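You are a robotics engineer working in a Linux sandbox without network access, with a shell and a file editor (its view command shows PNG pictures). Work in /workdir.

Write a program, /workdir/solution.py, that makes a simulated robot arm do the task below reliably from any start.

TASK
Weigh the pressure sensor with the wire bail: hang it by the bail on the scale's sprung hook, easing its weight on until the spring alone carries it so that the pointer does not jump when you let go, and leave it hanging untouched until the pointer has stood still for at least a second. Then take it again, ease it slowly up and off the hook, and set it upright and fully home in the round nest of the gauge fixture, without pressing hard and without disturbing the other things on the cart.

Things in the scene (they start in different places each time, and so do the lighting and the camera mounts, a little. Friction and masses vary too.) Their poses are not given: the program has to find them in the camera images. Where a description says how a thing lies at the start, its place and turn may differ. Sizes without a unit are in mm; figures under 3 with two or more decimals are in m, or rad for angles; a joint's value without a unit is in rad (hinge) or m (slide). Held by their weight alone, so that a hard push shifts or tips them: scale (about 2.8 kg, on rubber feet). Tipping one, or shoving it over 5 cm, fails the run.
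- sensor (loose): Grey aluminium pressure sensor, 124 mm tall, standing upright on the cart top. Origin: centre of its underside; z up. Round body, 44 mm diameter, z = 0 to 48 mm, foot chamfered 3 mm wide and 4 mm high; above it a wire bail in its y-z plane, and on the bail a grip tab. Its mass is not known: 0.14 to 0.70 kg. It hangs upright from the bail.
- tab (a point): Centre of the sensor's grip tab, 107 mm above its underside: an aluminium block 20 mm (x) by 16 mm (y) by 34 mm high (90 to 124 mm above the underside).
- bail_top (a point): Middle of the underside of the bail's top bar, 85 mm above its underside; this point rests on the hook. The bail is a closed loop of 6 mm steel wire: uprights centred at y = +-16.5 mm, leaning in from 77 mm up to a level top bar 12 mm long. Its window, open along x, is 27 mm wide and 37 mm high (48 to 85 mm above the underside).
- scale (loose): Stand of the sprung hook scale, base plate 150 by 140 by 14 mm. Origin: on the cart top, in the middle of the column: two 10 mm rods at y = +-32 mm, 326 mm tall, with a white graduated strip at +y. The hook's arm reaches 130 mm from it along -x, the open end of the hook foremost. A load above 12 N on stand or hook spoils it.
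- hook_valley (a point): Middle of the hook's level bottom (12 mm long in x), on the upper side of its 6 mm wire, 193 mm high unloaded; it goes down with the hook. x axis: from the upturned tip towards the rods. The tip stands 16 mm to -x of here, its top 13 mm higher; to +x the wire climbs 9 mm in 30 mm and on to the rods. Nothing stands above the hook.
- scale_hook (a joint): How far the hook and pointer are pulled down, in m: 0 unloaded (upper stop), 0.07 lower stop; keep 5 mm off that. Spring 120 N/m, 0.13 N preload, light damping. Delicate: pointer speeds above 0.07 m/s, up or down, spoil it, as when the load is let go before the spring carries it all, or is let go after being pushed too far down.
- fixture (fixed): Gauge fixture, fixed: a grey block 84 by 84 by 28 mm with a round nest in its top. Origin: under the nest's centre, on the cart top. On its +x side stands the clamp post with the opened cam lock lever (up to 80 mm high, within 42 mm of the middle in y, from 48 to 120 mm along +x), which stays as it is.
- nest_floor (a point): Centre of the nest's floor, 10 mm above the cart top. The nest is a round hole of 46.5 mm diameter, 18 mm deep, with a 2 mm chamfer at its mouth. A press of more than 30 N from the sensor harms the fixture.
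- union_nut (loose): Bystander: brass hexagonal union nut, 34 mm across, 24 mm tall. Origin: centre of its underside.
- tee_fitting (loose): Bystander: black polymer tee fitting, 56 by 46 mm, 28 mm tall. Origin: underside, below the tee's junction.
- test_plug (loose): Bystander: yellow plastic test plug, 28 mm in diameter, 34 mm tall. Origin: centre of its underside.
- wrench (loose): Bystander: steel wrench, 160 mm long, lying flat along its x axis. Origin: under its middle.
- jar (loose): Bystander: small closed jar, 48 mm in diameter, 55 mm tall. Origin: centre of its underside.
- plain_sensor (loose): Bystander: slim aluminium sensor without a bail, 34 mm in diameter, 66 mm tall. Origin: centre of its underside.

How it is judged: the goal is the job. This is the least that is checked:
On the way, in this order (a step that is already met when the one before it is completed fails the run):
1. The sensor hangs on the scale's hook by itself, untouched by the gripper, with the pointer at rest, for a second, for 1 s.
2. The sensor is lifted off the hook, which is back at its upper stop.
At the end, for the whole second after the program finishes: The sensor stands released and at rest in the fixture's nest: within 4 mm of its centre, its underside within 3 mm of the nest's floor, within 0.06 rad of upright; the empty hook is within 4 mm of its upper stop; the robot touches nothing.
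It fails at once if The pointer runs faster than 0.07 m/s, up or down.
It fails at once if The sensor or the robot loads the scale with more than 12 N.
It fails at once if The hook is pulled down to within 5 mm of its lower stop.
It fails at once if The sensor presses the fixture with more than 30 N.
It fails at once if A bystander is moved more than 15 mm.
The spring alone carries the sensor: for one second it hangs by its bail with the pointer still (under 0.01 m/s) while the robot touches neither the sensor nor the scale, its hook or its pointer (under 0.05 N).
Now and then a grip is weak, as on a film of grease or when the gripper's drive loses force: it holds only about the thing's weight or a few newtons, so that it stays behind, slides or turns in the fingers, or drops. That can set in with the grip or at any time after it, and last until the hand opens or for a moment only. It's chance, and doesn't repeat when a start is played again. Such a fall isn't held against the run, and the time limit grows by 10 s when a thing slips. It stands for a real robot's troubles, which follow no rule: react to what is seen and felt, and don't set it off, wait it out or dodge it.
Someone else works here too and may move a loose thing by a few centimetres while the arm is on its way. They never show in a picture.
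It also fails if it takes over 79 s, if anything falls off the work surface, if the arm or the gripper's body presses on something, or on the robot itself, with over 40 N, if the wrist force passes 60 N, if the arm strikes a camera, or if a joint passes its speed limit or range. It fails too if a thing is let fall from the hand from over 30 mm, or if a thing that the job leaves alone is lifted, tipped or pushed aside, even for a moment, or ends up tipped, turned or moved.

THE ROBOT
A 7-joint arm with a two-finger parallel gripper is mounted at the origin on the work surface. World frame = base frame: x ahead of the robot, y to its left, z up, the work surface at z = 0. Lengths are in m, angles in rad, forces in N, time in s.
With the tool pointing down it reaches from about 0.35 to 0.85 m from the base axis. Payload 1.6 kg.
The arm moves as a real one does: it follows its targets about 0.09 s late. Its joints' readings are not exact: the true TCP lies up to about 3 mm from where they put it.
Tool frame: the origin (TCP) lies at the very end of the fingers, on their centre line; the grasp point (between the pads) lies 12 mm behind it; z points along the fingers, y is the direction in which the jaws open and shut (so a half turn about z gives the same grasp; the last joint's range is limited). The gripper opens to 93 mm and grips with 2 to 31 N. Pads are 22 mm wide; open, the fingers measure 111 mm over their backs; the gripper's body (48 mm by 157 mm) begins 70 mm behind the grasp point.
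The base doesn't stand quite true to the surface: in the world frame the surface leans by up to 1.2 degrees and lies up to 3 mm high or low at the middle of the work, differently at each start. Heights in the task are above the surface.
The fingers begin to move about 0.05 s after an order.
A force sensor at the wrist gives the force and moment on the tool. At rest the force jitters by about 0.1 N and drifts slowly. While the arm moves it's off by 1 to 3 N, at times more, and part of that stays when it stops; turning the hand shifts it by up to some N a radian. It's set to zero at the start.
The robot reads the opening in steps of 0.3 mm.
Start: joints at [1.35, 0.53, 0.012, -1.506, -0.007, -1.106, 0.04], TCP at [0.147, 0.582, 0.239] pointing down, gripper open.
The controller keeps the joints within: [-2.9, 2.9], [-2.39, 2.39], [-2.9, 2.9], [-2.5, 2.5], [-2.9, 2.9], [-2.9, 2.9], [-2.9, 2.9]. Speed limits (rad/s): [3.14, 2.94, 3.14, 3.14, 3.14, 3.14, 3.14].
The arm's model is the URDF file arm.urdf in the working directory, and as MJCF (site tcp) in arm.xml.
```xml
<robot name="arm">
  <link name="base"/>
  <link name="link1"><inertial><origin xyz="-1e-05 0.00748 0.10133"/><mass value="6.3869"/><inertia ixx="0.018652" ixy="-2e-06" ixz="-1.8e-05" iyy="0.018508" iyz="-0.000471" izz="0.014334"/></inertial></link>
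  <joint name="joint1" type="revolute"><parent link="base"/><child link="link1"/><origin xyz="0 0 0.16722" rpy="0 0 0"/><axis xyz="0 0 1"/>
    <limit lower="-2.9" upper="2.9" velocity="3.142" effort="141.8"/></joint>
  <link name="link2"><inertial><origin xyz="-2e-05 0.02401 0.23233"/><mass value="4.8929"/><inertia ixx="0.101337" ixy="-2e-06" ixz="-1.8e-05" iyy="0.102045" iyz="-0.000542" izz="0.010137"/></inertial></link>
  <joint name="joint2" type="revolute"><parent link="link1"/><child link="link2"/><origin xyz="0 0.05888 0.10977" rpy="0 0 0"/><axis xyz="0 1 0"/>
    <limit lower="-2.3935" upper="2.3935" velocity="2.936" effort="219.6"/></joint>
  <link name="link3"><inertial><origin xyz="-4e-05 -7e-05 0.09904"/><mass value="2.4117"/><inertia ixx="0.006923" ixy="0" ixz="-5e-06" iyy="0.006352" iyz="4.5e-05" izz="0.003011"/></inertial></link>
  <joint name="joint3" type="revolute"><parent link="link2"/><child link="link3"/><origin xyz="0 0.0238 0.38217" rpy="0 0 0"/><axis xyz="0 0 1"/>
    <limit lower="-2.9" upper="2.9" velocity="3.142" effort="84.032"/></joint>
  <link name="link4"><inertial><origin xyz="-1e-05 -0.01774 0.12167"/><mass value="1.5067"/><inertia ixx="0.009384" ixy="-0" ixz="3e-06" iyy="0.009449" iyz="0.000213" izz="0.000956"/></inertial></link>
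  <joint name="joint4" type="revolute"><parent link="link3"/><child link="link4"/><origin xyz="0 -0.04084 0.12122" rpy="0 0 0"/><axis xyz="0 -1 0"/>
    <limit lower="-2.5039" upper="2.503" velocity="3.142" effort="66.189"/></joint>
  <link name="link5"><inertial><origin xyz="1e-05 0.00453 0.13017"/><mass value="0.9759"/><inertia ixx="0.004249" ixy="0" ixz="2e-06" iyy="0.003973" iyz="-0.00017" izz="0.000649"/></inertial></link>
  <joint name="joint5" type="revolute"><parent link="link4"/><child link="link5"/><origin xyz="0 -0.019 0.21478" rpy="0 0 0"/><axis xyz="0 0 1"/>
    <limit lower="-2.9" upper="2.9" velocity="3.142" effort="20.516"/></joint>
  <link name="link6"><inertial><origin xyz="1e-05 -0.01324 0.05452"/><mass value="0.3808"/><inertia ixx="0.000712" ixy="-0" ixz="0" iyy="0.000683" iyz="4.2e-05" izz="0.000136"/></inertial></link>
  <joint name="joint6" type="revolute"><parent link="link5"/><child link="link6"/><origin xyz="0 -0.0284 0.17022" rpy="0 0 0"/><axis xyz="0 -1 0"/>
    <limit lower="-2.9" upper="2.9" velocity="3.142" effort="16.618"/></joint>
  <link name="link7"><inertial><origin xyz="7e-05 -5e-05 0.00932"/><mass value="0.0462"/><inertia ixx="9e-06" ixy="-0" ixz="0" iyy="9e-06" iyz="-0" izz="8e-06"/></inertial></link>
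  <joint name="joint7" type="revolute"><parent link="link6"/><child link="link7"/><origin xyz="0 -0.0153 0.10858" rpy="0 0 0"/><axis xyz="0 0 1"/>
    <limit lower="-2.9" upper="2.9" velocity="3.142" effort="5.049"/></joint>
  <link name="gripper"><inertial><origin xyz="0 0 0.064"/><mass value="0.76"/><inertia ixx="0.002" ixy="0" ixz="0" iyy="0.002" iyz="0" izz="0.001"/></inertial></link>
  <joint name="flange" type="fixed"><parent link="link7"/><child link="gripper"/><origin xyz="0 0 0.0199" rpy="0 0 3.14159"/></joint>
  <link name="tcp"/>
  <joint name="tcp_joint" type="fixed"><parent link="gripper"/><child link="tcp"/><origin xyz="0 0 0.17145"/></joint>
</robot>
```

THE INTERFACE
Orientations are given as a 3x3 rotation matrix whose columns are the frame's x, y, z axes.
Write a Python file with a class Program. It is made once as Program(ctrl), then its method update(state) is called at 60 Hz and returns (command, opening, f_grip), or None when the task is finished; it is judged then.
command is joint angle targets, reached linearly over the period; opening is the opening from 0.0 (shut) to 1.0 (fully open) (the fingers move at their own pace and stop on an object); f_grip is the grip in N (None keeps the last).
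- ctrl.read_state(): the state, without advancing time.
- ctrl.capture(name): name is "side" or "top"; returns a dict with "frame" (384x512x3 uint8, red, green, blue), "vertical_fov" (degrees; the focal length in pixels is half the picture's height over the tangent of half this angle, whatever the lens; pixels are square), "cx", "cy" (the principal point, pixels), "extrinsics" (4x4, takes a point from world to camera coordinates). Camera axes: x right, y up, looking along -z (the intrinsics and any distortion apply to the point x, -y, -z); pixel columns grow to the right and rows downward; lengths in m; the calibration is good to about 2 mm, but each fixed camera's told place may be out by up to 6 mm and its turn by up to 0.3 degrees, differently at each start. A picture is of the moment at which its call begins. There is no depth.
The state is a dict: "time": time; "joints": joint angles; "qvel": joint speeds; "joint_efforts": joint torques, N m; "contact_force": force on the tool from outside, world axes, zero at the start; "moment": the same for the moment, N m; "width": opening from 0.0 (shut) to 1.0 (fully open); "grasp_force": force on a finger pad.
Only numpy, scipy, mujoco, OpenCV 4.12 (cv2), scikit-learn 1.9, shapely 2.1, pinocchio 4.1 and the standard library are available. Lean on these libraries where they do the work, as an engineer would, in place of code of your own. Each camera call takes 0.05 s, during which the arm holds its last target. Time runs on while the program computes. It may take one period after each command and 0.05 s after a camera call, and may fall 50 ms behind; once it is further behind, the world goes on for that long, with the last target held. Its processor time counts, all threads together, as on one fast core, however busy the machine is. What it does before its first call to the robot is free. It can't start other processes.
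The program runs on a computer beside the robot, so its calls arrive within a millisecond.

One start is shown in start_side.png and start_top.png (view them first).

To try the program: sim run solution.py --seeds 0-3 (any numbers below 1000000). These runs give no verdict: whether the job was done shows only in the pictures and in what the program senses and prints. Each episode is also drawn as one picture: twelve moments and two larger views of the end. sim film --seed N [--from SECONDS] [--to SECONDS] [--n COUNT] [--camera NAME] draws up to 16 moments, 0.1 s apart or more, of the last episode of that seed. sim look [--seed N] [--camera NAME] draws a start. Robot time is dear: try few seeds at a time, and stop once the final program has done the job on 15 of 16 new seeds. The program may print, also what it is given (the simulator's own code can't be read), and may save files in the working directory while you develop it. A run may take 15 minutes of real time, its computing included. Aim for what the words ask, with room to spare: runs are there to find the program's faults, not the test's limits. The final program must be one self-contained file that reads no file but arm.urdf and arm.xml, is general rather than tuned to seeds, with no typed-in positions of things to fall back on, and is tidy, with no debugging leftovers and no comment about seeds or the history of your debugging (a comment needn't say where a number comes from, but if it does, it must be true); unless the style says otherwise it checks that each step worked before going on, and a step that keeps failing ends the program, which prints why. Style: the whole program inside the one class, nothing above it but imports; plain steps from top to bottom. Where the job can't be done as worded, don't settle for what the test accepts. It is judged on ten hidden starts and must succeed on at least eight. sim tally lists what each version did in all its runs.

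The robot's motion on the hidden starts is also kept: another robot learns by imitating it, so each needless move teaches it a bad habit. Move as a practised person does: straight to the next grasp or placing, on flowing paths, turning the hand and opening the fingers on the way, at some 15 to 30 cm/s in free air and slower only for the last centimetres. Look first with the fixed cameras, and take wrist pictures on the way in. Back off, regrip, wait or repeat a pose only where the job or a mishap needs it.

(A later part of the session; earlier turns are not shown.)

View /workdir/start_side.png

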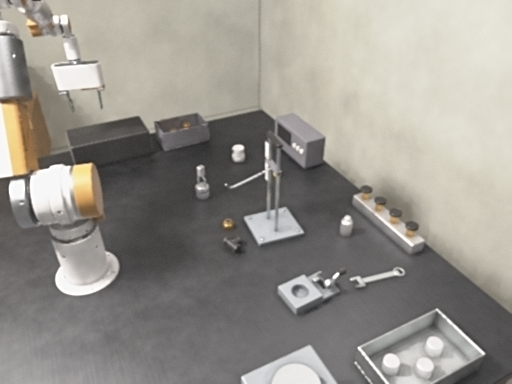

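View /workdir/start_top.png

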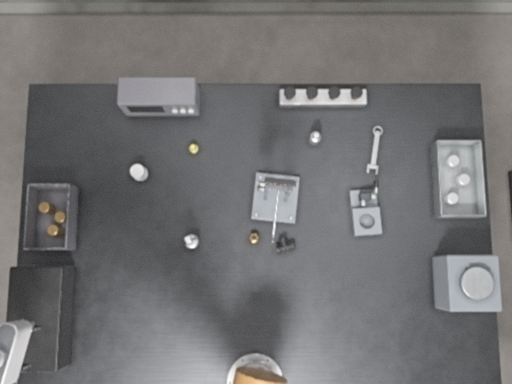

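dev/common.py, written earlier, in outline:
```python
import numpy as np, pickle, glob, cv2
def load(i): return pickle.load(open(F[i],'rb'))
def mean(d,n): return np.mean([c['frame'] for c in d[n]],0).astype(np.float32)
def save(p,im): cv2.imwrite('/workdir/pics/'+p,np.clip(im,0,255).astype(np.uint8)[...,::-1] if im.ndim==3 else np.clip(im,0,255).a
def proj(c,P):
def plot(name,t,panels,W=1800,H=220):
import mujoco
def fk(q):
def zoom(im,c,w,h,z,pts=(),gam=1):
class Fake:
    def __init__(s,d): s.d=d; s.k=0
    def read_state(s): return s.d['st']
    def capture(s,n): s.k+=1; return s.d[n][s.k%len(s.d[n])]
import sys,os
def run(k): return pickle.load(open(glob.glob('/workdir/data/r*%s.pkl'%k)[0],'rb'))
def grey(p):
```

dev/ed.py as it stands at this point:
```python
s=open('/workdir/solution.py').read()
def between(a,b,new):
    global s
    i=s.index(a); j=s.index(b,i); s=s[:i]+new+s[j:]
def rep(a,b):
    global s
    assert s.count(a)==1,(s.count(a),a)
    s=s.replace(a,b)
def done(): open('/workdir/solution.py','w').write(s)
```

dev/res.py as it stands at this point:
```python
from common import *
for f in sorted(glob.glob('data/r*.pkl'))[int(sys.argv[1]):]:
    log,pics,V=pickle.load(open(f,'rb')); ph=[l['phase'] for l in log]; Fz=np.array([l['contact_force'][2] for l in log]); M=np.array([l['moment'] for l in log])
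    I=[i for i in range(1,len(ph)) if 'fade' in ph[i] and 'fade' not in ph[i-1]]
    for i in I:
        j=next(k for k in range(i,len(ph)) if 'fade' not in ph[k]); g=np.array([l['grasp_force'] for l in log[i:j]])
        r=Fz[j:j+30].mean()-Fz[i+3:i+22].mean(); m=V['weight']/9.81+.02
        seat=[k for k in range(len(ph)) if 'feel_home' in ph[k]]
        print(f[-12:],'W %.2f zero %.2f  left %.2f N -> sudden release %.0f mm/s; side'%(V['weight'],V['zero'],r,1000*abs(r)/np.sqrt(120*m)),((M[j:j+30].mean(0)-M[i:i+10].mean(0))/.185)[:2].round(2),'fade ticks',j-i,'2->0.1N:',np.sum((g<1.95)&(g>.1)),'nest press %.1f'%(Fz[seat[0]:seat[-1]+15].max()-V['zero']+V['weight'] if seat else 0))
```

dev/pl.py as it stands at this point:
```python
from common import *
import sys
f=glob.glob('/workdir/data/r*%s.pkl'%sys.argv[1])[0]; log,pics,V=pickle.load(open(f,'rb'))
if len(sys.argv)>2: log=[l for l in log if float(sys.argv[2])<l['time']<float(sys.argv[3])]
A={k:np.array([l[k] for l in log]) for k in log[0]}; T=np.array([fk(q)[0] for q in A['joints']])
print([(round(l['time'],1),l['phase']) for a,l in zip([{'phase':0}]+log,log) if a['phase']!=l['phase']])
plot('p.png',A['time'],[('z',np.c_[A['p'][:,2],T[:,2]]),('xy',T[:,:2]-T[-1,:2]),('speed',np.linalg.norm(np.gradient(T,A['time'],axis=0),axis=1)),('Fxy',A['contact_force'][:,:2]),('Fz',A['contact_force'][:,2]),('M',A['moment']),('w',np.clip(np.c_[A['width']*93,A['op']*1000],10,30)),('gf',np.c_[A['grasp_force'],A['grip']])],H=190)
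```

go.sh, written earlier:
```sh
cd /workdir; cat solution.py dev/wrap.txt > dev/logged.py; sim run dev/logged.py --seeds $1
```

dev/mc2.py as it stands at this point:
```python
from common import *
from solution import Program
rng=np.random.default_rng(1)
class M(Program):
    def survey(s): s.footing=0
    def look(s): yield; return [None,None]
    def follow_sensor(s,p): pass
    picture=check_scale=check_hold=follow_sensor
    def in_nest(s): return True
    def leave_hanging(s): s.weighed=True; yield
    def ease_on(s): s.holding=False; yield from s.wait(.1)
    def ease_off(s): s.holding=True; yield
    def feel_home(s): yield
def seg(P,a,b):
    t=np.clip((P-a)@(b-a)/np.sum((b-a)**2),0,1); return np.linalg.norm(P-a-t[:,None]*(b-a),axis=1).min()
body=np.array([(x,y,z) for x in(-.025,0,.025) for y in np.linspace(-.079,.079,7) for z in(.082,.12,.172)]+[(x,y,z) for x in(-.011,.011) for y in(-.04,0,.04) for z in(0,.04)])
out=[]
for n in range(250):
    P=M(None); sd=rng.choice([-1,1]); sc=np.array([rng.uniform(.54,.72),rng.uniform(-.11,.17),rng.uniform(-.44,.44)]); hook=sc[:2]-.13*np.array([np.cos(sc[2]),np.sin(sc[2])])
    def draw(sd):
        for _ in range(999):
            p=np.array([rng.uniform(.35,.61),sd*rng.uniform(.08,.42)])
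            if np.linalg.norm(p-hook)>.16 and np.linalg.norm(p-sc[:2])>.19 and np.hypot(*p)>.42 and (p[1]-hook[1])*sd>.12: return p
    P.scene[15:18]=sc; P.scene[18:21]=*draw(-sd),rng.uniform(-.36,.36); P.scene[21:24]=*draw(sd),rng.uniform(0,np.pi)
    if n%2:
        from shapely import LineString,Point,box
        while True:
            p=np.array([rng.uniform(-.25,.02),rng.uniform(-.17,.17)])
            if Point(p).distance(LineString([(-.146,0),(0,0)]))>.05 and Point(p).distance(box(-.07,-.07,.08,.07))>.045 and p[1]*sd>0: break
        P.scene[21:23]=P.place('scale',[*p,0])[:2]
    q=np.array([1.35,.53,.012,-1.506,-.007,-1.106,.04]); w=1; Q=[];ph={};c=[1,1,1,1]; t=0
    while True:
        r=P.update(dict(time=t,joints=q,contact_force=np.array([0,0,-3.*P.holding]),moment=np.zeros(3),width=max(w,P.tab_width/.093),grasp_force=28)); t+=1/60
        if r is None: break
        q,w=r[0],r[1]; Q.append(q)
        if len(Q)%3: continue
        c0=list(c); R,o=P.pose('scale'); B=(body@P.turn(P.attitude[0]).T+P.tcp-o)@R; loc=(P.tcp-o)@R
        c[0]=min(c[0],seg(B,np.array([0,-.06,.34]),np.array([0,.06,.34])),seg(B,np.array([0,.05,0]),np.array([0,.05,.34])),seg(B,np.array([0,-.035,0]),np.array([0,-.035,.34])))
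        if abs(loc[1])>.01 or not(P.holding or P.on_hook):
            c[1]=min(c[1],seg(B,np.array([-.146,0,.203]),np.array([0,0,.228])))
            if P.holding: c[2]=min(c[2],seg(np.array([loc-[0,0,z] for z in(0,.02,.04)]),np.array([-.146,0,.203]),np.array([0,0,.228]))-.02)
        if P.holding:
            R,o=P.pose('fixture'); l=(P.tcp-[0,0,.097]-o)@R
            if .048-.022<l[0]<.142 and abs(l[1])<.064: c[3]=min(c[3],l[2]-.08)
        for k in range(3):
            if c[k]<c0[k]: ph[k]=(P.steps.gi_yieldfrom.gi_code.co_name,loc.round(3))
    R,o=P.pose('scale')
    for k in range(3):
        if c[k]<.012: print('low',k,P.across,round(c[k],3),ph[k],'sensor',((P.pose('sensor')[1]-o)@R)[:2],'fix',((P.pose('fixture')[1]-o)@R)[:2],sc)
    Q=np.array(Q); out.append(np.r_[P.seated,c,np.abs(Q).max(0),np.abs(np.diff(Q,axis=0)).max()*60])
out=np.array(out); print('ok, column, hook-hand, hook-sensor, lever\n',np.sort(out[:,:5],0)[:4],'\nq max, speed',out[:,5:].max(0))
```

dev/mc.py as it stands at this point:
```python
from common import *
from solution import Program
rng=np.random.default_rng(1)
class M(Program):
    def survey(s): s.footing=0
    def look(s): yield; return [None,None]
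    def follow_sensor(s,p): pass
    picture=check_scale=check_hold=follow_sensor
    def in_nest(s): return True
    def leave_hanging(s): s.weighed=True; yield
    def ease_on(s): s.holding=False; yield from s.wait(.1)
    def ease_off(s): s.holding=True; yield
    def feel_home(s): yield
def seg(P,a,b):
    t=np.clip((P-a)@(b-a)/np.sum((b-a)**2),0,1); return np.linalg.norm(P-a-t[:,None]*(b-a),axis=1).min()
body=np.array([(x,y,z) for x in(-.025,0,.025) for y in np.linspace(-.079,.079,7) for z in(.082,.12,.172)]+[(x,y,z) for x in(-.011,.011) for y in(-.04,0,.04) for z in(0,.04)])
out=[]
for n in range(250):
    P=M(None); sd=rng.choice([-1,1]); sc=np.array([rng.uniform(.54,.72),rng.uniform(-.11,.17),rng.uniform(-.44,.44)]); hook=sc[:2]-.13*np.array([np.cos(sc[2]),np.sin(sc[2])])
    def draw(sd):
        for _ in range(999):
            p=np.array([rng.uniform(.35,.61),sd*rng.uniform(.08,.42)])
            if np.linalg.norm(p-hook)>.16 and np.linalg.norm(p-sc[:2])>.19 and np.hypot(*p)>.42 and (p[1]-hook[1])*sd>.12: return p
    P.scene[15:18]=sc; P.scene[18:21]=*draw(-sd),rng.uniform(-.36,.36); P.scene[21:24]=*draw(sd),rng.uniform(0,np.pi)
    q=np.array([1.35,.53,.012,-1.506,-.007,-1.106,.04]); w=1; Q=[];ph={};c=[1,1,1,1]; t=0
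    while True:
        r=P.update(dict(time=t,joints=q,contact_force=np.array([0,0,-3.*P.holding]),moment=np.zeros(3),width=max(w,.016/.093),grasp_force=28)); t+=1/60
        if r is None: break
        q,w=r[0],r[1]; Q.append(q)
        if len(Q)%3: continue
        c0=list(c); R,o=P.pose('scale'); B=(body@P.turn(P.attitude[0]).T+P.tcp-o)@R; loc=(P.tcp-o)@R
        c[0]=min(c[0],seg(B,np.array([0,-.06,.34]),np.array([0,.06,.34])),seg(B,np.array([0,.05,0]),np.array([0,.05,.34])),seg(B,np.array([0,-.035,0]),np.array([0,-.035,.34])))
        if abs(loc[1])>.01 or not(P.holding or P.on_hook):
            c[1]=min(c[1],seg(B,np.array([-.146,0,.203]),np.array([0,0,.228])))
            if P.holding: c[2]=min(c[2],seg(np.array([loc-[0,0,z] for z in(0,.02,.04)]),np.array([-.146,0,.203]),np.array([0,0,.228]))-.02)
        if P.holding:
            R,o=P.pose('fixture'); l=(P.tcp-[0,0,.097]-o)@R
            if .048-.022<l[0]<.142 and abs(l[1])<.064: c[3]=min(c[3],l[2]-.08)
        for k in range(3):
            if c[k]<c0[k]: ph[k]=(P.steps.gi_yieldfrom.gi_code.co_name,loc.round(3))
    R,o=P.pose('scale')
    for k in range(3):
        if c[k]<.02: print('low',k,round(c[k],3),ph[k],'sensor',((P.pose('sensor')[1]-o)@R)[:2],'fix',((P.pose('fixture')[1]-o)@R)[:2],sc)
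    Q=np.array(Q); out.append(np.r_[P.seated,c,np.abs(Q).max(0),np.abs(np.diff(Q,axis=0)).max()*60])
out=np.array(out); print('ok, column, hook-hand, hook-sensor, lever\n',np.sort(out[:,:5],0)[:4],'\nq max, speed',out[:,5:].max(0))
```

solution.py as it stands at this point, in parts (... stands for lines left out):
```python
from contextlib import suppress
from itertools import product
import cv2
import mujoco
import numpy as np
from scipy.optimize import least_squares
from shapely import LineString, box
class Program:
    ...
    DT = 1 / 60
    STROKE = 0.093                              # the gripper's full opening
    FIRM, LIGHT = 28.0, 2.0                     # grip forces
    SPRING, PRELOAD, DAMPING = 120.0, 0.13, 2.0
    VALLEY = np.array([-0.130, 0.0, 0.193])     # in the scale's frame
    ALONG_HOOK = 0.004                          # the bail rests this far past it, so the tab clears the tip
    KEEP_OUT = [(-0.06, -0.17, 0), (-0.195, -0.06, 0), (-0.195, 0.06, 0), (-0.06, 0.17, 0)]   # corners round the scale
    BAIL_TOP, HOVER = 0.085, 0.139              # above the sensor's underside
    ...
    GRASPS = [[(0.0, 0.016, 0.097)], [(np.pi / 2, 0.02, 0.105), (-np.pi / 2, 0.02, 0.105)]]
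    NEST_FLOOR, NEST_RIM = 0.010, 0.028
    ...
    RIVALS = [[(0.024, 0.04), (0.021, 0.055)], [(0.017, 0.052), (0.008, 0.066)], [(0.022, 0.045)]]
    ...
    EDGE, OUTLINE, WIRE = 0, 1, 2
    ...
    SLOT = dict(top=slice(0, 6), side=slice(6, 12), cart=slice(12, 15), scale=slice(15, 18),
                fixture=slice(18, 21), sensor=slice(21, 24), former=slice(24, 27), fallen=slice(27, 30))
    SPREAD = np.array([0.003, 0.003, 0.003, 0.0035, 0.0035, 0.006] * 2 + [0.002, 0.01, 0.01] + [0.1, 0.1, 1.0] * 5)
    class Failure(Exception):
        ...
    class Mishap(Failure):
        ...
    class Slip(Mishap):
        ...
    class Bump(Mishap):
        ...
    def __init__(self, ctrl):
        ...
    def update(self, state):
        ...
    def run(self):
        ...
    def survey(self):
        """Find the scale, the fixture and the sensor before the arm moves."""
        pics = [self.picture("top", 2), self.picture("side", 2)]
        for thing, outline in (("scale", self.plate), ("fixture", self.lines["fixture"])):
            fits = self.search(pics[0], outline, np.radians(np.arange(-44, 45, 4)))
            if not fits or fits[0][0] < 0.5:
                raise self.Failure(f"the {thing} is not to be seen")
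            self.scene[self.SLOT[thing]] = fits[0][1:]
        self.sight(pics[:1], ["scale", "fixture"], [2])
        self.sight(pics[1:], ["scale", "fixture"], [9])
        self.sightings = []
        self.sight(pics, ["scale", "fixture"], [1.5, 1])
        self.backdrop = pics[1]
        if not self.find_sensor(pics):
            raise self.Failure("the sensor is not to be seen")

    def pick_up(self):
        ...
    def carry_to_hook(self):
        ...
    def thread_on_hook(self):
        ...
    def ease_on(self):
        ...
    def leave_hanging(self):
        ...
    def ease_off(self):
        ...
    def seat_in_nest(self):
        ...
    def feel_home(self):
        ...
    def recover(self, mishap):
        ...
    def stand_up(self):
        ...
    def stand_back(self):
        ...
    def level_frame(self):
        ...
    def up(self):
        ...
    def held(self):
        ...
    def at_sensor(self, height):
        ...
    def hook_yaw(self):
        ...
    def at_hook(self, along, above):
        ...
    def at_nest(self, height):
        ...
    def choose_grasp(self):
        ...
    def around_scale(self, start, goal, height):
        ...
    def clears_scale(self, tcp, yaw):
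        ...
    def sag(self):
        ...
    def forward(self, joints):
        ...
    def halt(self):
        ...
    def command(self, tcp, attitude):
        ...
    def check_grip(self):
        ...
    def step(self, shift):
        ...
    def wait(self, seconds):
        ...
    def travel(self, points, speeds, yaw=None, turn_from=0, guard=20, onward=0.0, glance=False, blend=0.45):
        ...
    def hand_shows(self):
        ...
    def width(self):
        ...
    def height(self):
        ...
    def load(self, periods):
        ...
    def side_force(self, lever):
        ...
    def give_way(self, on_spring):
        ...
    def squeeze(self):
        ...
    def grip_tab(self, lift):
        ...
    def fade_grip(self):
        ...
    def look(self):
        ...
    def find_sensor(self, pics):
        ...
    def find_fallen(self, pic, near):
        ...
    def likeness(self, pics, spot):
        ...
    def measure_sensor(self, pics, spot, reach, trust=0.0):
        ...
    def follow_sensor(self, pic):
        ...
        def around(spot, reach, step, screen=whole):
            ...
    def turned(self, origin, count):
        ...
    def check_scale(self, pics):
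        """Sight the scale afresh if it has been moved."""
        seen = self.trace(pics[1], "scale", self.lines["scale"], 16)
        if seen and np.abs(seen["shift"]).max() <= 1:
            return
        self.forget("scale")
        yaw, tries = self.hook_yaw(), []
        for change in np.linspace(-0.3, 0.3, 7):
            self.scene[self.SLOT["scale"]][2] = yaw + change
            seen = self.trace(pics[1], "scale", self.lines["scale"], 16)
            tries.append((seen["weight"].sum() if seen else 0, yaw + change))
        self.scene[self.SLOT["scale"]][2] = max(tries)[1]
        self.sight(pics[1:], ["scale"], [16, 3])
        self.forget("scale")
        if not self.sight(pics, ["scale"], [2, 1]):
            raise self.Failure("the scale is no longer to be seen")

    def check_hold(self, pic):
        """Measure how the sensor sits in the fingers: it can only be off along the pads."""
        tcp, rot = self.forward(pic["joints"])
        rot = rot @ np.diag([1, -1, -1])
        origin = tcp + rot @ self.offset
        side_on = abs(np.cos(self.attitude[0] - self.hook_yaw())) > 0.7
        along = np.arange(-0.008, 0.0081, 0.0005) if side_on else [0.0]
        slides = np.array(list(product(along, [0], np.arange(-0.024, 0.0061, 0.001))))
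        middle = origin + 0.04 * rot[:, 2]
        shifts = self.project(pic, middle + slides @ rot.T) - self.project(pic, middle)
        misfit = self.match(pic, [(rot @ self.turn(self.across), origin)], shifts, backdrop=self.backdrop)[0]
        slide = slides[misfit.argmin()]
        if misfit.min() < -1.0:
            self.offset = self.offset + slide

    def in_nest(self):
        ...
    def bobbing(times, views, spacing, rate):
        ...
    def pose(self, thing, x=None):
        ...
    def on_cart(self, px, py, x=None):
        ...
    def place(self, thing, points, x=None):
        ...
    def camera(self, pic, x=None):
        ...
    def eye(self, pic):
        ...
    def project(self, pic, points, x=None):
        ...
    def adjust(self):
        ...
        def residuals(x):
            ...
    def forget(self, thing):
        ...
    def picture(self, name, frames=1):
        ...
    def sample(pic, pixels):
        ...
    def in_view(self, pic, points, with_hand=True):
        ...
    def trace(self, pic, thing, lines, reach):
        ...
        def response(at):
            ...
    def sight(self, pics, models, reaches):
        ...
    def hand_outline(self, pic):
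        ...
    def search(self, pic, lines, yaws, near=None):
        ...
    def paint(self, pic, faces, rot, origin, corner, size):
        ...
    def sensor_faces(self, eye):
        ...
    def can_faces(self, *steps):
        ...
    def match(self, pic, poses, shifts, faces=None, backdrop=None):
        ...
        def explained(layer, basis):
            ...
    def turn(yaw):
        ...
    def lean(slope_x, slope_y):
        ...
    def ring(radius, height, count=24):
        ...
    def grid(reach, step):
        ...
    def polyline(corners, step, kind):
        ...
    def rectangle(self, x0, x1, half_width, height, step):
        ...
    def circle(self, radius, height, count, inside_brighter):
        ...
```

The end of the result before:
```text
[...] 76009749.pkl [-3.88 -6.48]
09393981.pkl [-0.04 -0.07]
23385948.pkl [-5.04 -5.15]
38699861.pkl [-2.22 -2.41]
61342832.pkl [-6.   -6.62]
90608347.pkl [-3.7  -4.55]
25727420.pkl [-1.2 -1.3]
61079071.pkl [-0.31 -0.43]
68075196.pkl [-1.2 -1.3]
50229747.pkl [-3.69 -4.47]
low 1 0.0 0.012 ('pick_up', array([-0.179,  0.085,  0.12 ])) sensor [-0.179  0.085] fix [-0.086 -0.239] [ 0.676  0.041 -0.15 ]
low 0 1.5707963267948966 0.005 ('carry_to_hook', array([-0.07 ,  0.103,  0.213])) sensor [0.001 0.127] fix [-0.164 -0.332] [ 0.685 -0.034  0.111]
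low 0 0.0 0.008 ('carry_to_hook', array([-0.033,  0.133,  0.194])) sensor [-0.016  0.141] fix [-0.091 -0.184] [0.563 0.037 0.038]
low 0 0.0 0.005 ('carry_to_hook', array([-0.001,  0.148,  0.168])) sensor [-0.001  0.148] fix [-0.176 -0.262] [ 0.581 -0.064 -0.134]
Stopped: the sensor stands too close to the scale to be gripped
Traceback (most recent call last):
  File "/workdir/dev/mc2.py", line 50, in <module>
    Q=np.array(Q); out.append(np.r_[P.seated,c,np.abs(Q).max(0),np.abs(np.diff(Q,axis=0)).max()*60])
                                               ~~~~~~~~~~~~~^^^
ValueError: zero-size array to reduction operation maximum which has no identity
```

```bash
cd /workdir/dev && cat > t18.py <<'E'
from common import *
from solution import Program
ims=[]
for k in ('25727420','38699861','61079071'):
    L,pics,V=run(k); sides=[p for p in pics if p['name']=='side']; P=Program(None); sc=sides[1]['scene']; P.scene[:len(sc)]=sc; P.footing=0
    for p in sides[:2]: p=grey(p); ims.append(zoom(p['frame'],P.project(p,P.at_sensor(.06)),40,60,7))
save('z.png',np.hstack(ims))
E
python t18.py; sed -i 's/    Q=np.array(Q); out/    if not Q: print(((P.pose("sensor")[1]-o)@R)[:2]); continue\n    Q=np.array(Q); out/' mc2.py; python mc2.py | grep -v ^Done
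```

View /workdir/pics/z.png

```text
low 1 0.0 0.012 ('pick_up', array([-0.179,  0.085,  0.12 ])) sensor [-0.179  0.085] fix [-0.086 -0.239] [ 0.676  0.041 -0.15 ]
low 0 1.5707963267948966 0.005 ('carry_to_hook', array([-0.07 ,  0.103,  0.213])) sensor [0.001 0.127] fix [-0.164 -0.332] [ 0.685 -0.034  0.111]
low 0 0.0 0.008 ('carry_to_hook', array([-0.033,  0.133,  0.194])) sensor [-0.016  0.141] fix [-0.091 -0.184] [0.563 0.037 0.038]
low 0 0.0 0.005 ('carry_to_hook', array([-0.001,  0.148,  0.168])) sensor [-0.001  0.148] fix [-0.176 -0.262] [ 0.581 -0.064 -0.134]
Stopped: the sensor stands too close to the scale to be gripped
[-0.119  0.059]
low 1 0.0 0.006 ('carry_to_hook', array([-0.174,  0.033,  0.207])) sensor [-0.157  0.058] fix [-0.257 -0.319] [ 0.708 -0.026  0.035]
low 1 0.0 0.001 ('pick_up', array([-0.137, -0.071,  0.13 ])) sensor [-0.137 -0.071] fix [-0.245  0.391] [ 0.55  -0.055 -0.383]
low 0 0.0 0.008 ('carry_to_hook', array([-0.036, -0.142,  0.168])) sensor [-0.036 -0.142] fix [-0.192  0.37 ] [ 0.701 -0.082 -0.168]
low 1 0.0 0.008 ('carry_to_hook', array([-0.171, -0.087,  0.122])) sensor [-0.171 -0.087] fix [-0.037  0.265] [ 0.655 -0.097  0.09 ]
low 0 0.0 0.009 ('carry_to_hook', array([-0.052, -0.135,  0.165])) sensor [-0.052 -0.135] fix [-0.201  0.16 ] [0.665 0.141 0.233]
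ok, column, hook-hand, hook-sensor, lever
 [[1.    0.005 0.001 0.023 0.033]
 [1.    0.005 0.006 0.027 0.034]
 [1.    0.008 0.008 0.027 0.034]
 [1.    0.008 0.012 0.027 0.034]] 
q max, speed [1.35  0.891 0.012 2.439 0.011 1.236 2.448 1.938]
```

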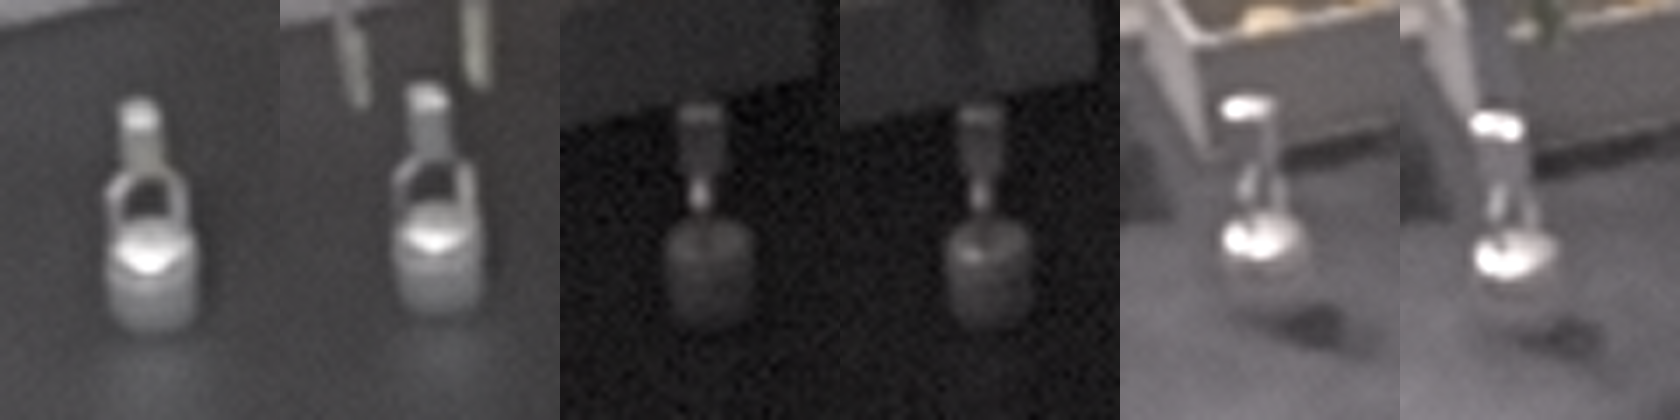

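```bash
cd /workdir && sh dev/go.sh 135,17,128 2>&1 | tail -40
```

```text
seed 135: ran (24.81 s, 1.14 s of it while the program computed)
  peaks (forces smoothed over 0.04 s; joint_speed as a share of its limit): {'wrist_N': 3.78, 'joint_speed': 0.33}
  printed:
    hang rel [4.018 0.087 0.312]
    The sensor weighs about 0.24 kg.
    seat rel [-0.983 -1.596  3.108] bob [0.8 0.1 0.1 0.1 0.1 0.1]
    Done: the sensor was weighed and stands in the nest.
    09196308.pkl t=23.3 {'zero': -0.3381, 'weight': 2.4008, 'offset': [0.002, 0.0, -0.106]}
    [ -0.839  -0.408   3.131   2.189  -1.092   7.419   1.033  -0.12    1.375  -2.834   5.567  -1.908  -2.011   1.287 -13.223] [ 0.597  0.027  0.657  0.49  -0.363 -0.237  0.497  0.107  0.768  0.     0.     0.     0.     0.     0.   ]
seed 17: ran (26.47 s, 1.18 s of it while the program computed)
  peaks (forces smoothed over 0.04 s; joint_speed as a share of its limit): {'wrist_N': 5.89, 'joint_speed': 0.31}
  printed:
    hang rel [ 3.867 -0.121  0.935]
    The sensor weighs about 0.48 kg.
    seat rel [0.009 0.012 0.221] bob [0.7 1.1 0.9 1.2 1.7 1.6]
    Done: the sensor was weighed and stands in the nest.
    81183440.pkl t=25.0 {'zero': 0.1839, 'weight': 4.722, 'offset': [0.0, 0.0, -0.097]}
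    [-2.51   3.946  1.156 -2.76  -2.812  1.906 -0.921  1.909  4.715 -0.969  3.326  3.841 -1.034  8.807 11.837] [ 0.665  0.07   0.084  0.465 -0.342  0.146  0.477  0.083  3.002  0.     0.     0.     0.     0.     0.   ]
seed 128: ran (26.53 s, 1.13 s of it while the program computed)
  peaks (forces smoothed over 0.04 s; joint_speed as a share of its limit): {'wrist_N': 5.48, 'joint_speed': 0.21}
  printed:
    hang rel [ 3.833  0.151 -1.965]
    The sensor weighs about 0.44 kg.
    seat rel [ 1.578 -0.255 -1.748] bob [2.2 2.1 1.3 0.7 0.5 0.2]
    Done: the sensor was weighed and stands in the nest.
    00128205.pkl t=25.1 {'zero': 0.0242, 'weight': 4.3079, 'offset': [0.0015, 0.0, -0.098]}
    [-1.114  1.958  5.264  0.339  1.088  7.125 -2.244  1.758  4.442 -4.305  0.152  2.184 -1.336 -4.627  5.922] [ 0.615  0.088  0.234  0.536 -0.225 -0.109  0.472  0.32   1.466  0.     0.     0.     0.     0.     0.   ]
seed 17 drawn, picture: /workdir/pics/film_94_17.png
seed 128 drawn, picture: /workdir/pics/film_94_128.png
seed 135 drawn, picture: /workdir/pics/film_94_135.png
3 run
```

```bash
cd /workdir && python -c "
import numpy as np
np.set_printoptions(precision=2,suppress=True,linewidth=200)
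S=np.load('data/scenes.npy')
print(np.sort(np.degrees(S[:,17])).round());print(np.sort(np.degrees(S[:,20])).round())
print(S[:,15:23].min(0),S[:,15:23].max(0))
print(S[np.argsort(-abs(S[:,17]))[:6],15:24])
"; sim film --seed 135 --from 3 --to 19 --n 16 --camera side
```

View /workdir/pics/film_94_135.png

```text
[-34. -27. -23. -23. -22. -22. -22. -17. -16. -16. -15. -15. -15. -14. -14. -14. -14. -13. -12. -12. -11. -11. -10.  -9.  -8.  -6.  -5.  -4.  -4.  -4.  -3.  -2.  -2.  -2.  -1.  -1.   1.   1.   2.
   2.   4.   4.   4.   5.   5.   5.   7.   7.   8.   8.   8.   9.   9.  11.  12.  13.  14.  15.  15.  16.  17.  18.  18.  19.  19.  20.  21.  23.  24.  26.  38.  41.]
[-20. -18. -18. -17. -17. -16. -15. -15. -14. -14. -14. -13. -13. -13. -13. -11. -11. -10. -10. -10.  -9.  -9.  -9.  -9.  -8.  -7.  -7.  -6.  -6.  -6.  -6.  -4.  -4.  -3.  -2.  -2.  -2.  -1.   0.
   1.   1.   1.   1.   1.   2.   2.   4.   5.   7.   7.   7.   7.   8.   8.   9.   9.   9.   9.   9.  10.  10.  12.  12.  12.  12.  12.  13.  14.  14.  15.  18.  19.]
[ 0.54 -0.15 -0.59  0.32 -0.4  -0.35  0.34 -0.4 ] [0.71 0.17 0.71 0.63 0.4  0.33 0.61 0.41]
[[ 0.65  0.12  0.71  0.39 -0.2  -0.1   0.45  0.26  0.91]
 [ 0.59  0.03  0.66  0.49 -0.36 -0.23  0.49  0.11  0.77]
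 [ 0.58 -0.15 -0.59  0.55  0.15 -0.24  0.37 -0.25  1.33]
 [ 0.68 -0.09 -0.46  0.53  0.21 -0.26  0.44 -0.2   2.51]
 [ 0.6   0.02  0.46  0.42 -0.22  0.15  0.51  0.22  1.95]
 [ 0.7  -0.04  0.42  0.5   0.31 -0.17  0.52 -0.21  0.7 ]]
picture: /workdir/pics/part_0_135.png
```

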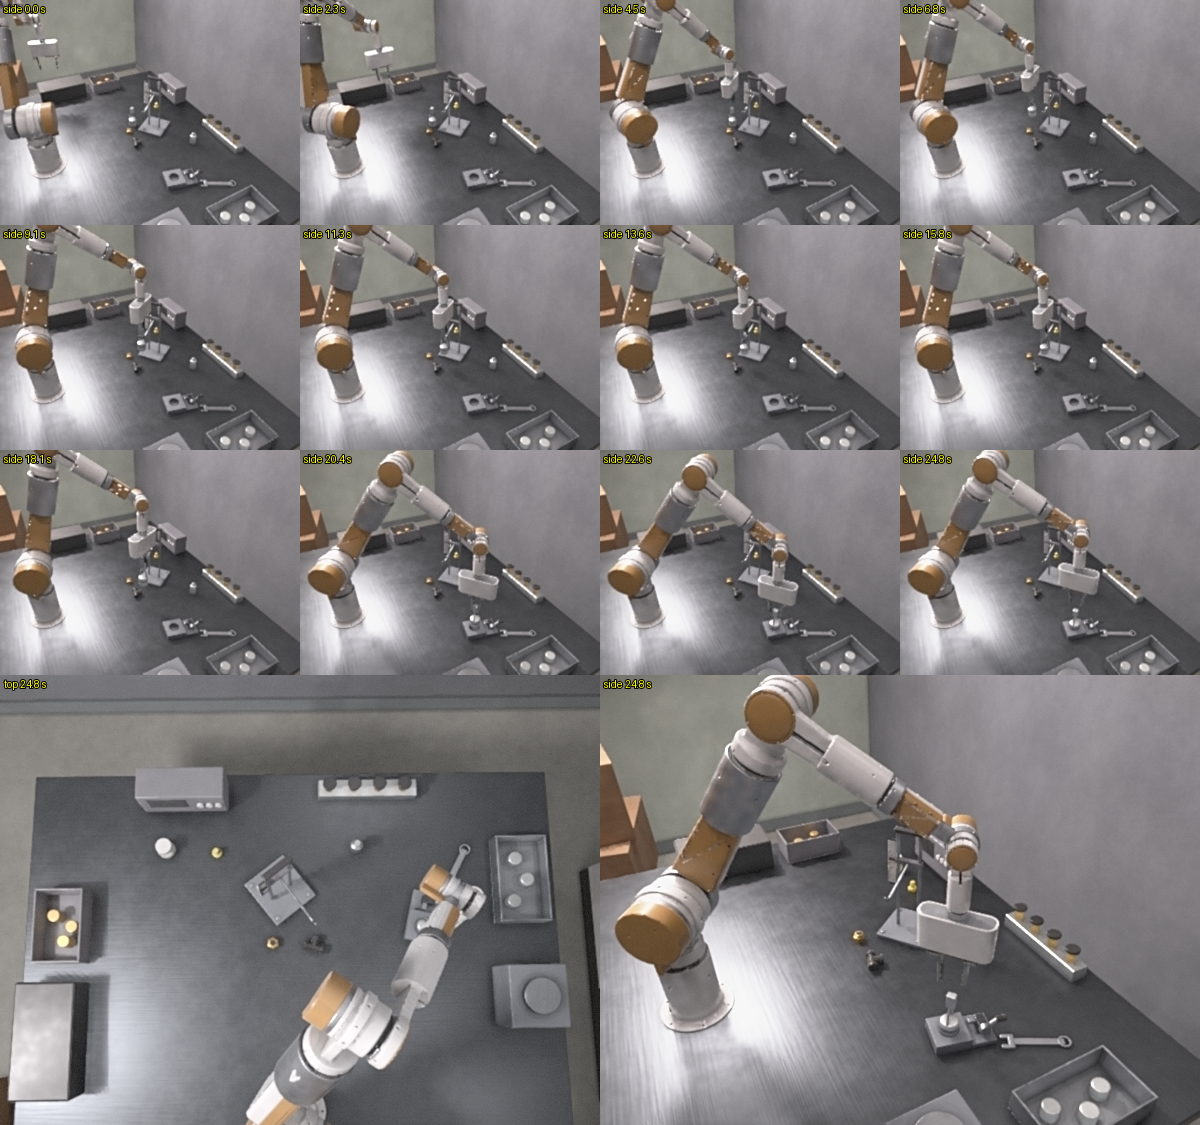

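```bash
cd /workdir/dev && cat > t19.py <<'E'
from common import *
from solution import Program
S=np.load('/workdir/data/scenes.npy'); o=[]
for i in range(len(F)):
    P=Program(Fake(load(i))); pic=P.picture('top',2)
    a=P.search(pic,P.plate,S[i,17]+np.radians(np.arange(-6,7,4)))[0]
    b=max(P.search(pic,P.plate,S[i,17]+np.radians(k+np.arange(-6,7,4)))[0] for k in(-90,90))
    w=P.search(pic,P.plate,np.radians(np.arange(-64,65,4)))[0]
    o.append((a[0],b[0],a[0]-b[0],abs(w[3]-S[i,17])))
o=np.array(o); print(np.sort(o,0)[[0,1,2,3,-2,-1]])
E
python t19.py
```

```text
Traceback (most recent call last):
  File "/workdir/dev/t19.py", line 7, in <module>
    b=max(P.search(pic,P.plate,S[i,17]+np.radians(k+np.arange(-6,7,4)))[0] for k in(-90,90))
  File "/workdir/dev/t19.py", line 7, in <genexpr>
    b=max(P.search(pic,P.plate,S[i,17]+np.radians(k+np.arange(-6,7,4)))[0] for k in(-90,90))
          ~~~~~~~~~~~~~~~~~~~~~~~~~~~~~~~~~~~~~~~~~~~~~~~~~~~~~~~~~~~~~^^^
IndexError: list index out of range
```

```bash
cd /workdir/dev && sed -i 's/b=max(P.search(pic,P.plate,S\[i,17\]+np.radians(k+np.arange(-6,7,4)))\[0\]/b=max((P.search(pic,P.plate,S[i,17]+np.radians(k+np.arange(-6,7,4)))+[(0,)])[0]/' t19.py && python t19.py
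```

```text
[[ 0.601  0.    -0.017  0.001]
 [ 0.602  0.401  0.013  0.001]
 [ 0.627  0.422  0.017  0.003]
 [ 0.652  0.427  0.025  0.003]
 [ 0.945  0.757  0.486  0.061]
 [ 0.966  0.777  0.72   0.073]]
```

```bash
cd /workdir/dev && python - <<'E'
from ed import *
between("""        yaw, tries = self.hook_yaw(), []""","""        self.sight(pics[1:], ["scale"], [16, 3])""","""        self.turn_scale(pics[1], np.linspace(-0.3, 0.3, 7), 16)
""")
rep("    def check_hold(self, pic):",'''    def turn_scale(self, pic, changes, reach):
        """Of several changes to the scale's yaw, keep the one at which most of its plate and hook shows."""
        yaw, tries = self.hook_yaw(), []
        for change in changes:
            self.scene[self.SLOT["scale"]][2] = yaw + change
            seen = self.trace(pic, "scale", self.lines["scale"], reach)
            tries.append((seen["weight"].sum() if seen else 0, yaw + change))
        self.scene[self.SLOT["scale"]][2] = max(tries)[1]

    def check_hold(self, pic):''')
rep("""        self.sight(pics[:1], ["scale", "fixture"], [2])
""","""        if abs(self.hook_yaw()) > 0.55:
            # The plate is nearly square, so it may have been found a quarter turn out.
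            self.turn_scale(pics[0], [0, -np.sign(self.hook_yaw()) * np.pi / 2], 3)
        self.sight(pics[:1], ["scale", "fixture"], [2])
""")
done()
E
cat > t20.py <<'E'
from common import *
from solution import Program
S=np.load('/workdir/data/scenes.npy'); o=[]
for i in range(len(F)):
    P=Program(Fake(load(i))); P.state=P.ctrl.read_state(); pic=P.picture('top',2)
    a=P.search(pic,P.plate,np.radians(np.arange(-44,45,4)))[0]; w=[]
    for ch in (0,np.pi/2,-np.pi/2):
        P.scene[15:18]=a[1:]; P.scene[17]+=ch; s=P.trace(pic,'scale',P.lines['scale'],3); w.append(s['weight'].sum() if s else 0)
    o.append((w[0],max(w[1:]),w[0]-max(w[1:])))
o=np.array(o); print(np.sort(o,0)[[0,1,2,3,-2,-1]])
E
python t20.py
```

```text
[[17.959  0.     0.948]
 [18.134  0.     1.073]
 [18.37   0.     2.995]
 [18.45   0.     3.165]
 [34.405 18.927 30.033]
 [34.602 20.276 33.565]]
```

```bash
cd /workdir/dev && python - <<'E'
s=open('wrap.txt').read()
a=s.index("        if r is not None and INJ:"); b=s.index("        if r is not None:\n            s.log")
s=s[:a]+'''        if r is not None and INJ:
            ph=s.phase(); T=s.__dict__.setdefault('T0',{})
            for J in INJ:
                if isinstance(J,str): continue
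                if ph==J[0]: T.setdefault(J,st['time'])
                if J in T and J[1]<st['time']-T[J]<J[1]+J[2]: r=(r[0],J[3]/93,2.0)
'''+s[b:]
s=s.replace("    def feel_home(s):",'''    def check_hold(s,pic):
        super().check_hold(pic)
        if INJ and 'rim' in INJ and s.weighed: s.offset=s.offset+[0.003,0.003,0]
        if INJ and 'bump' in INJ and not s.weighed and not hasattr(s,'b'): s.b=1; s.offset=s.offset+[0,0,-.02]
        print('hold',s.offset*1000)
    def feel_home(s):''')
open('wrap.txt','w').write(s)
E
echo "[('carry_to_hook/travel',0.0,0.35,0),('ease_off/step',0.3,0.4,0),'rim']" > inj; cd ..; sh dev/go.sh 11,12 2>&1 | tail -40
```

```text
seed 11: ran (30.85 s, 1.18 s of it while the program computed)
  peaks (forces smoothed over 0.04 s; joint_speed as a share of its limit): {'wrist_N': 6.12, 'joint_speed': 0.2}
  printed:
    Mishap at 5.6 s: the grip gave way to 2 N.
    hold [  1.5   0.  -99. ]
    hang rel [ 3.932  0.058 -3.41 ]
    The sensor weighs about 0.25 kg.
    Mishap at 17.5 s: the grip gave way to 2 N.
    hang rel [ 4.16   0.013 -4.278]
    hold [  4.   3. -97.]
    seat rel [4.103 1.469 0.873] bob [2.6 1.6 0.7 0.4 0.2 0.2]
    Done: the sensor was weighed and stands in the nest.
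    31100263.pkl t=29.4 {'zero': 0.1242, 'weight': 2.4441, 'offset': [0.004, 0.003, -0.097]}
    [-1.915  0.655  2.859  0.085 -3.441  6.275 -0.064  1.701  3.928  1.89   5.712  6.985 -3.445  6.172 -5.642] [ 0.549 -0.078 -0.042  0.467 -0.286  0.004  0.532  0.346  1.606  0.     0.     0.     0.     0.     0.   ]
seed 12: ran (35.18 s, 1.12 s of it while the program computed)
  peaks (forces smoothed over 0.04 s; joint_speed as a share of its limit): {'wrist_N': 7.89, 'joint_speed': 0.45}
  printed:
    Mishap at 6.9 s: the grip gave way to 2 N.
    hold [  0.   0. -95.]
    hang rel [ 3.902 -0.15   1.044]
    The sensor weighs about 0.65 kg.
    Mishap at 19.8 s: the grip gave way to 2 N.
    hang rel [ 4.298 -0.182  2.616]
    hold [  2.5   3.  -98. ]
    seat rel [ 4.255  4.09  -1.119] bob [3.5 2.5 1.8 1.5 1.1 1. ]
    Done: the sensor was weighed and stands in the nest.
    84212448.pkl t=33.8 {'zero': -0.0641, 'weight': 6.3969, 'offset': [0.0025, 0.003, -0.098]}
    [ 1.149  1.914 -0.706 -1.446  0.642  3.827  0.318  4.28   3.104 -3.42   1.347  3.842  0.374 13.667 -5.887] [ 0.697  0.114 -0.097  0.468  0.321  0.027  0.576 -0.117  1.117  0.     0.     0.     0.     0.     0.   ]
seed 11 drawn, picture: /workdir/pics/film_96_11.png
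seed 12 drawn, picture: /workdir/pics/film_96_12.png
2 run
```

```bash
cd /workdir/dev && python res.py -5; python pl.py 84212448 12 34
```

View /workdir/pics/p.png

```text
09196308.pkl W 2.40 zero -0.34  left 0.08 N -> sudden release 14 mm/s; side [-0.15  0.14] fade ticks 86 2->0.1N: 9 nest press 6.7
81183440.pkl W 4.72 zero 0.18  left 0.13 N -> sudden release 16 mm/s; side [-0.22  0.08] fade ticks 96 2->0.1N: 56 nest press 8.0
00128205.pkl W 4.31 zero 0.02  left -0.05 N -> sudden release 6 mm/s; side [-0.1   0.12] fade ticks 96 2->0.1N: 25 nest press 8.9
31100263.pkl W 2.44 zero 0.12  left 0.06 N -> sudden release 10 mm/s; side [-0.05  0.13] fade ticks 56 2->0.1N: 6 nest press 11.1
84212448.pkl W 6.40 zero -0.06  left 0.31 N -> sudden release 34 mm/s; side [0.18 0.37] fade ticks 96 2->0.1N: 43 nest press 9.2
[(12.0, 'thread_on_hook/travel'), (12.1, 'ease_on/step'), (15.2, 'ease_on/fade_grip'), (16.8, 'leave_hanging/wait'), (16.9, 'leave_hanging'), (18.7, 'ease_off/grip_tab'), (19.4, 'ease_off/step'), (19.8, 'recover/ease_on'), (22.6, 'recover/wait'), (22.9, 'recover/travel'), (23.3, 'leave_hanging/wait'), (23.5, 'ease_off/grip_tab'), (24.3, 'ease_off/step'), (26.6, 'seat_in_nest/travel'), (29.3, 'seat_in_nest/look'), (29.3, 'seat_in_nest/travel'), (30.0, 'seat_in_nest/feel_home'), (32.7, 'seat_in_nest/wait'), (32.9, 'seat_in_nest/travel')]
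```

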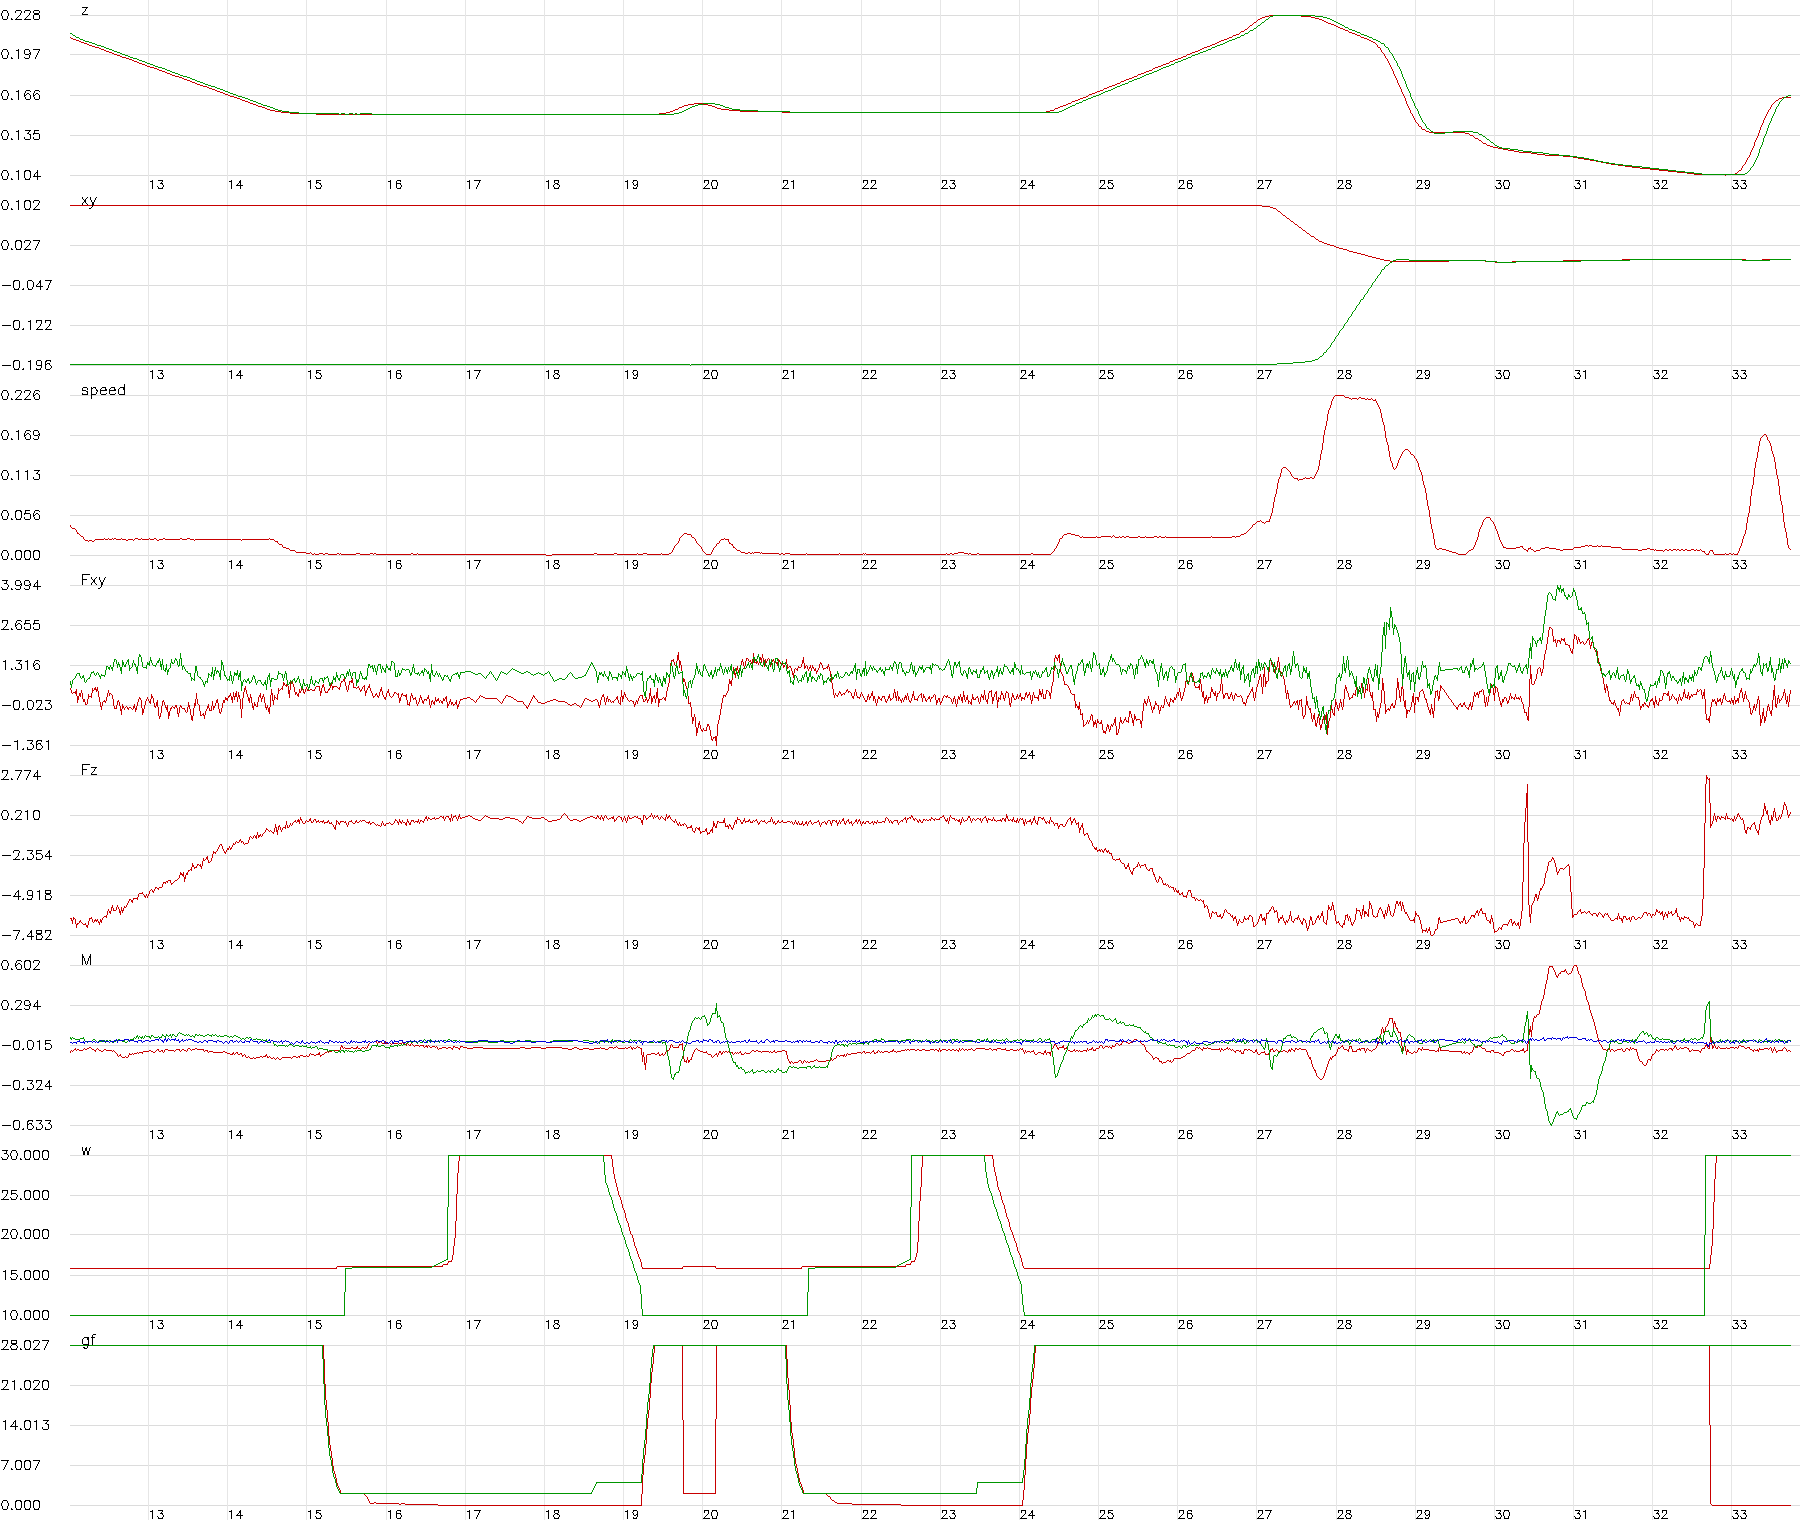

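```bash
cd /workdir/dev && sed -i 's/s.b=1; s.offset=s.offset+\[0,0,-.02\]/s.b=1; s.scene[16]+=.0165/' wrap.txt && echo "['bump']" > inj; cd ..; sh dev/go.sh 13 2>&1 | tail; echo None > dev/inj; awk 'length>120{print FILENAME":"FNR": "length}' solution.py; python -m pyflakes solution.py 2>&1 | head
```

```text
    hold [ -0.5   0.  -99. ]
    hang rel [ 3.923 -0.01  -3.308]
    The sensor weighs about 0.31 kg.
    hold [ -0.5   0.  -95. ]
    seat rel [ 0.005 -0.009  1.995] bob [1.5 0.9 0.5 0.3 0.2 0.1]
    Done: the sensor was weighed and stands in the nest.
    80068150.pkl t=27.9 {'zero': 0.1045, 'weight': 3.0373, 'offset': [-0.0005, 0.0, -0.095]}
    [ 3.145  1.625  2.995 -2.235  0.245  2.104 -0.317  2.54  -3.035 -1.052  1.008  4.079 -0.269 -7.131  3.393] [ 0.655  0.059 -0.012  0.348  0.317  0.215  0.405 -0.204  0.908  0.422 -0.178  0.977  0.     0.     0.   ]
seed 13 drawn, picture: /workdir/pics/film_97_13.png
1 run
```

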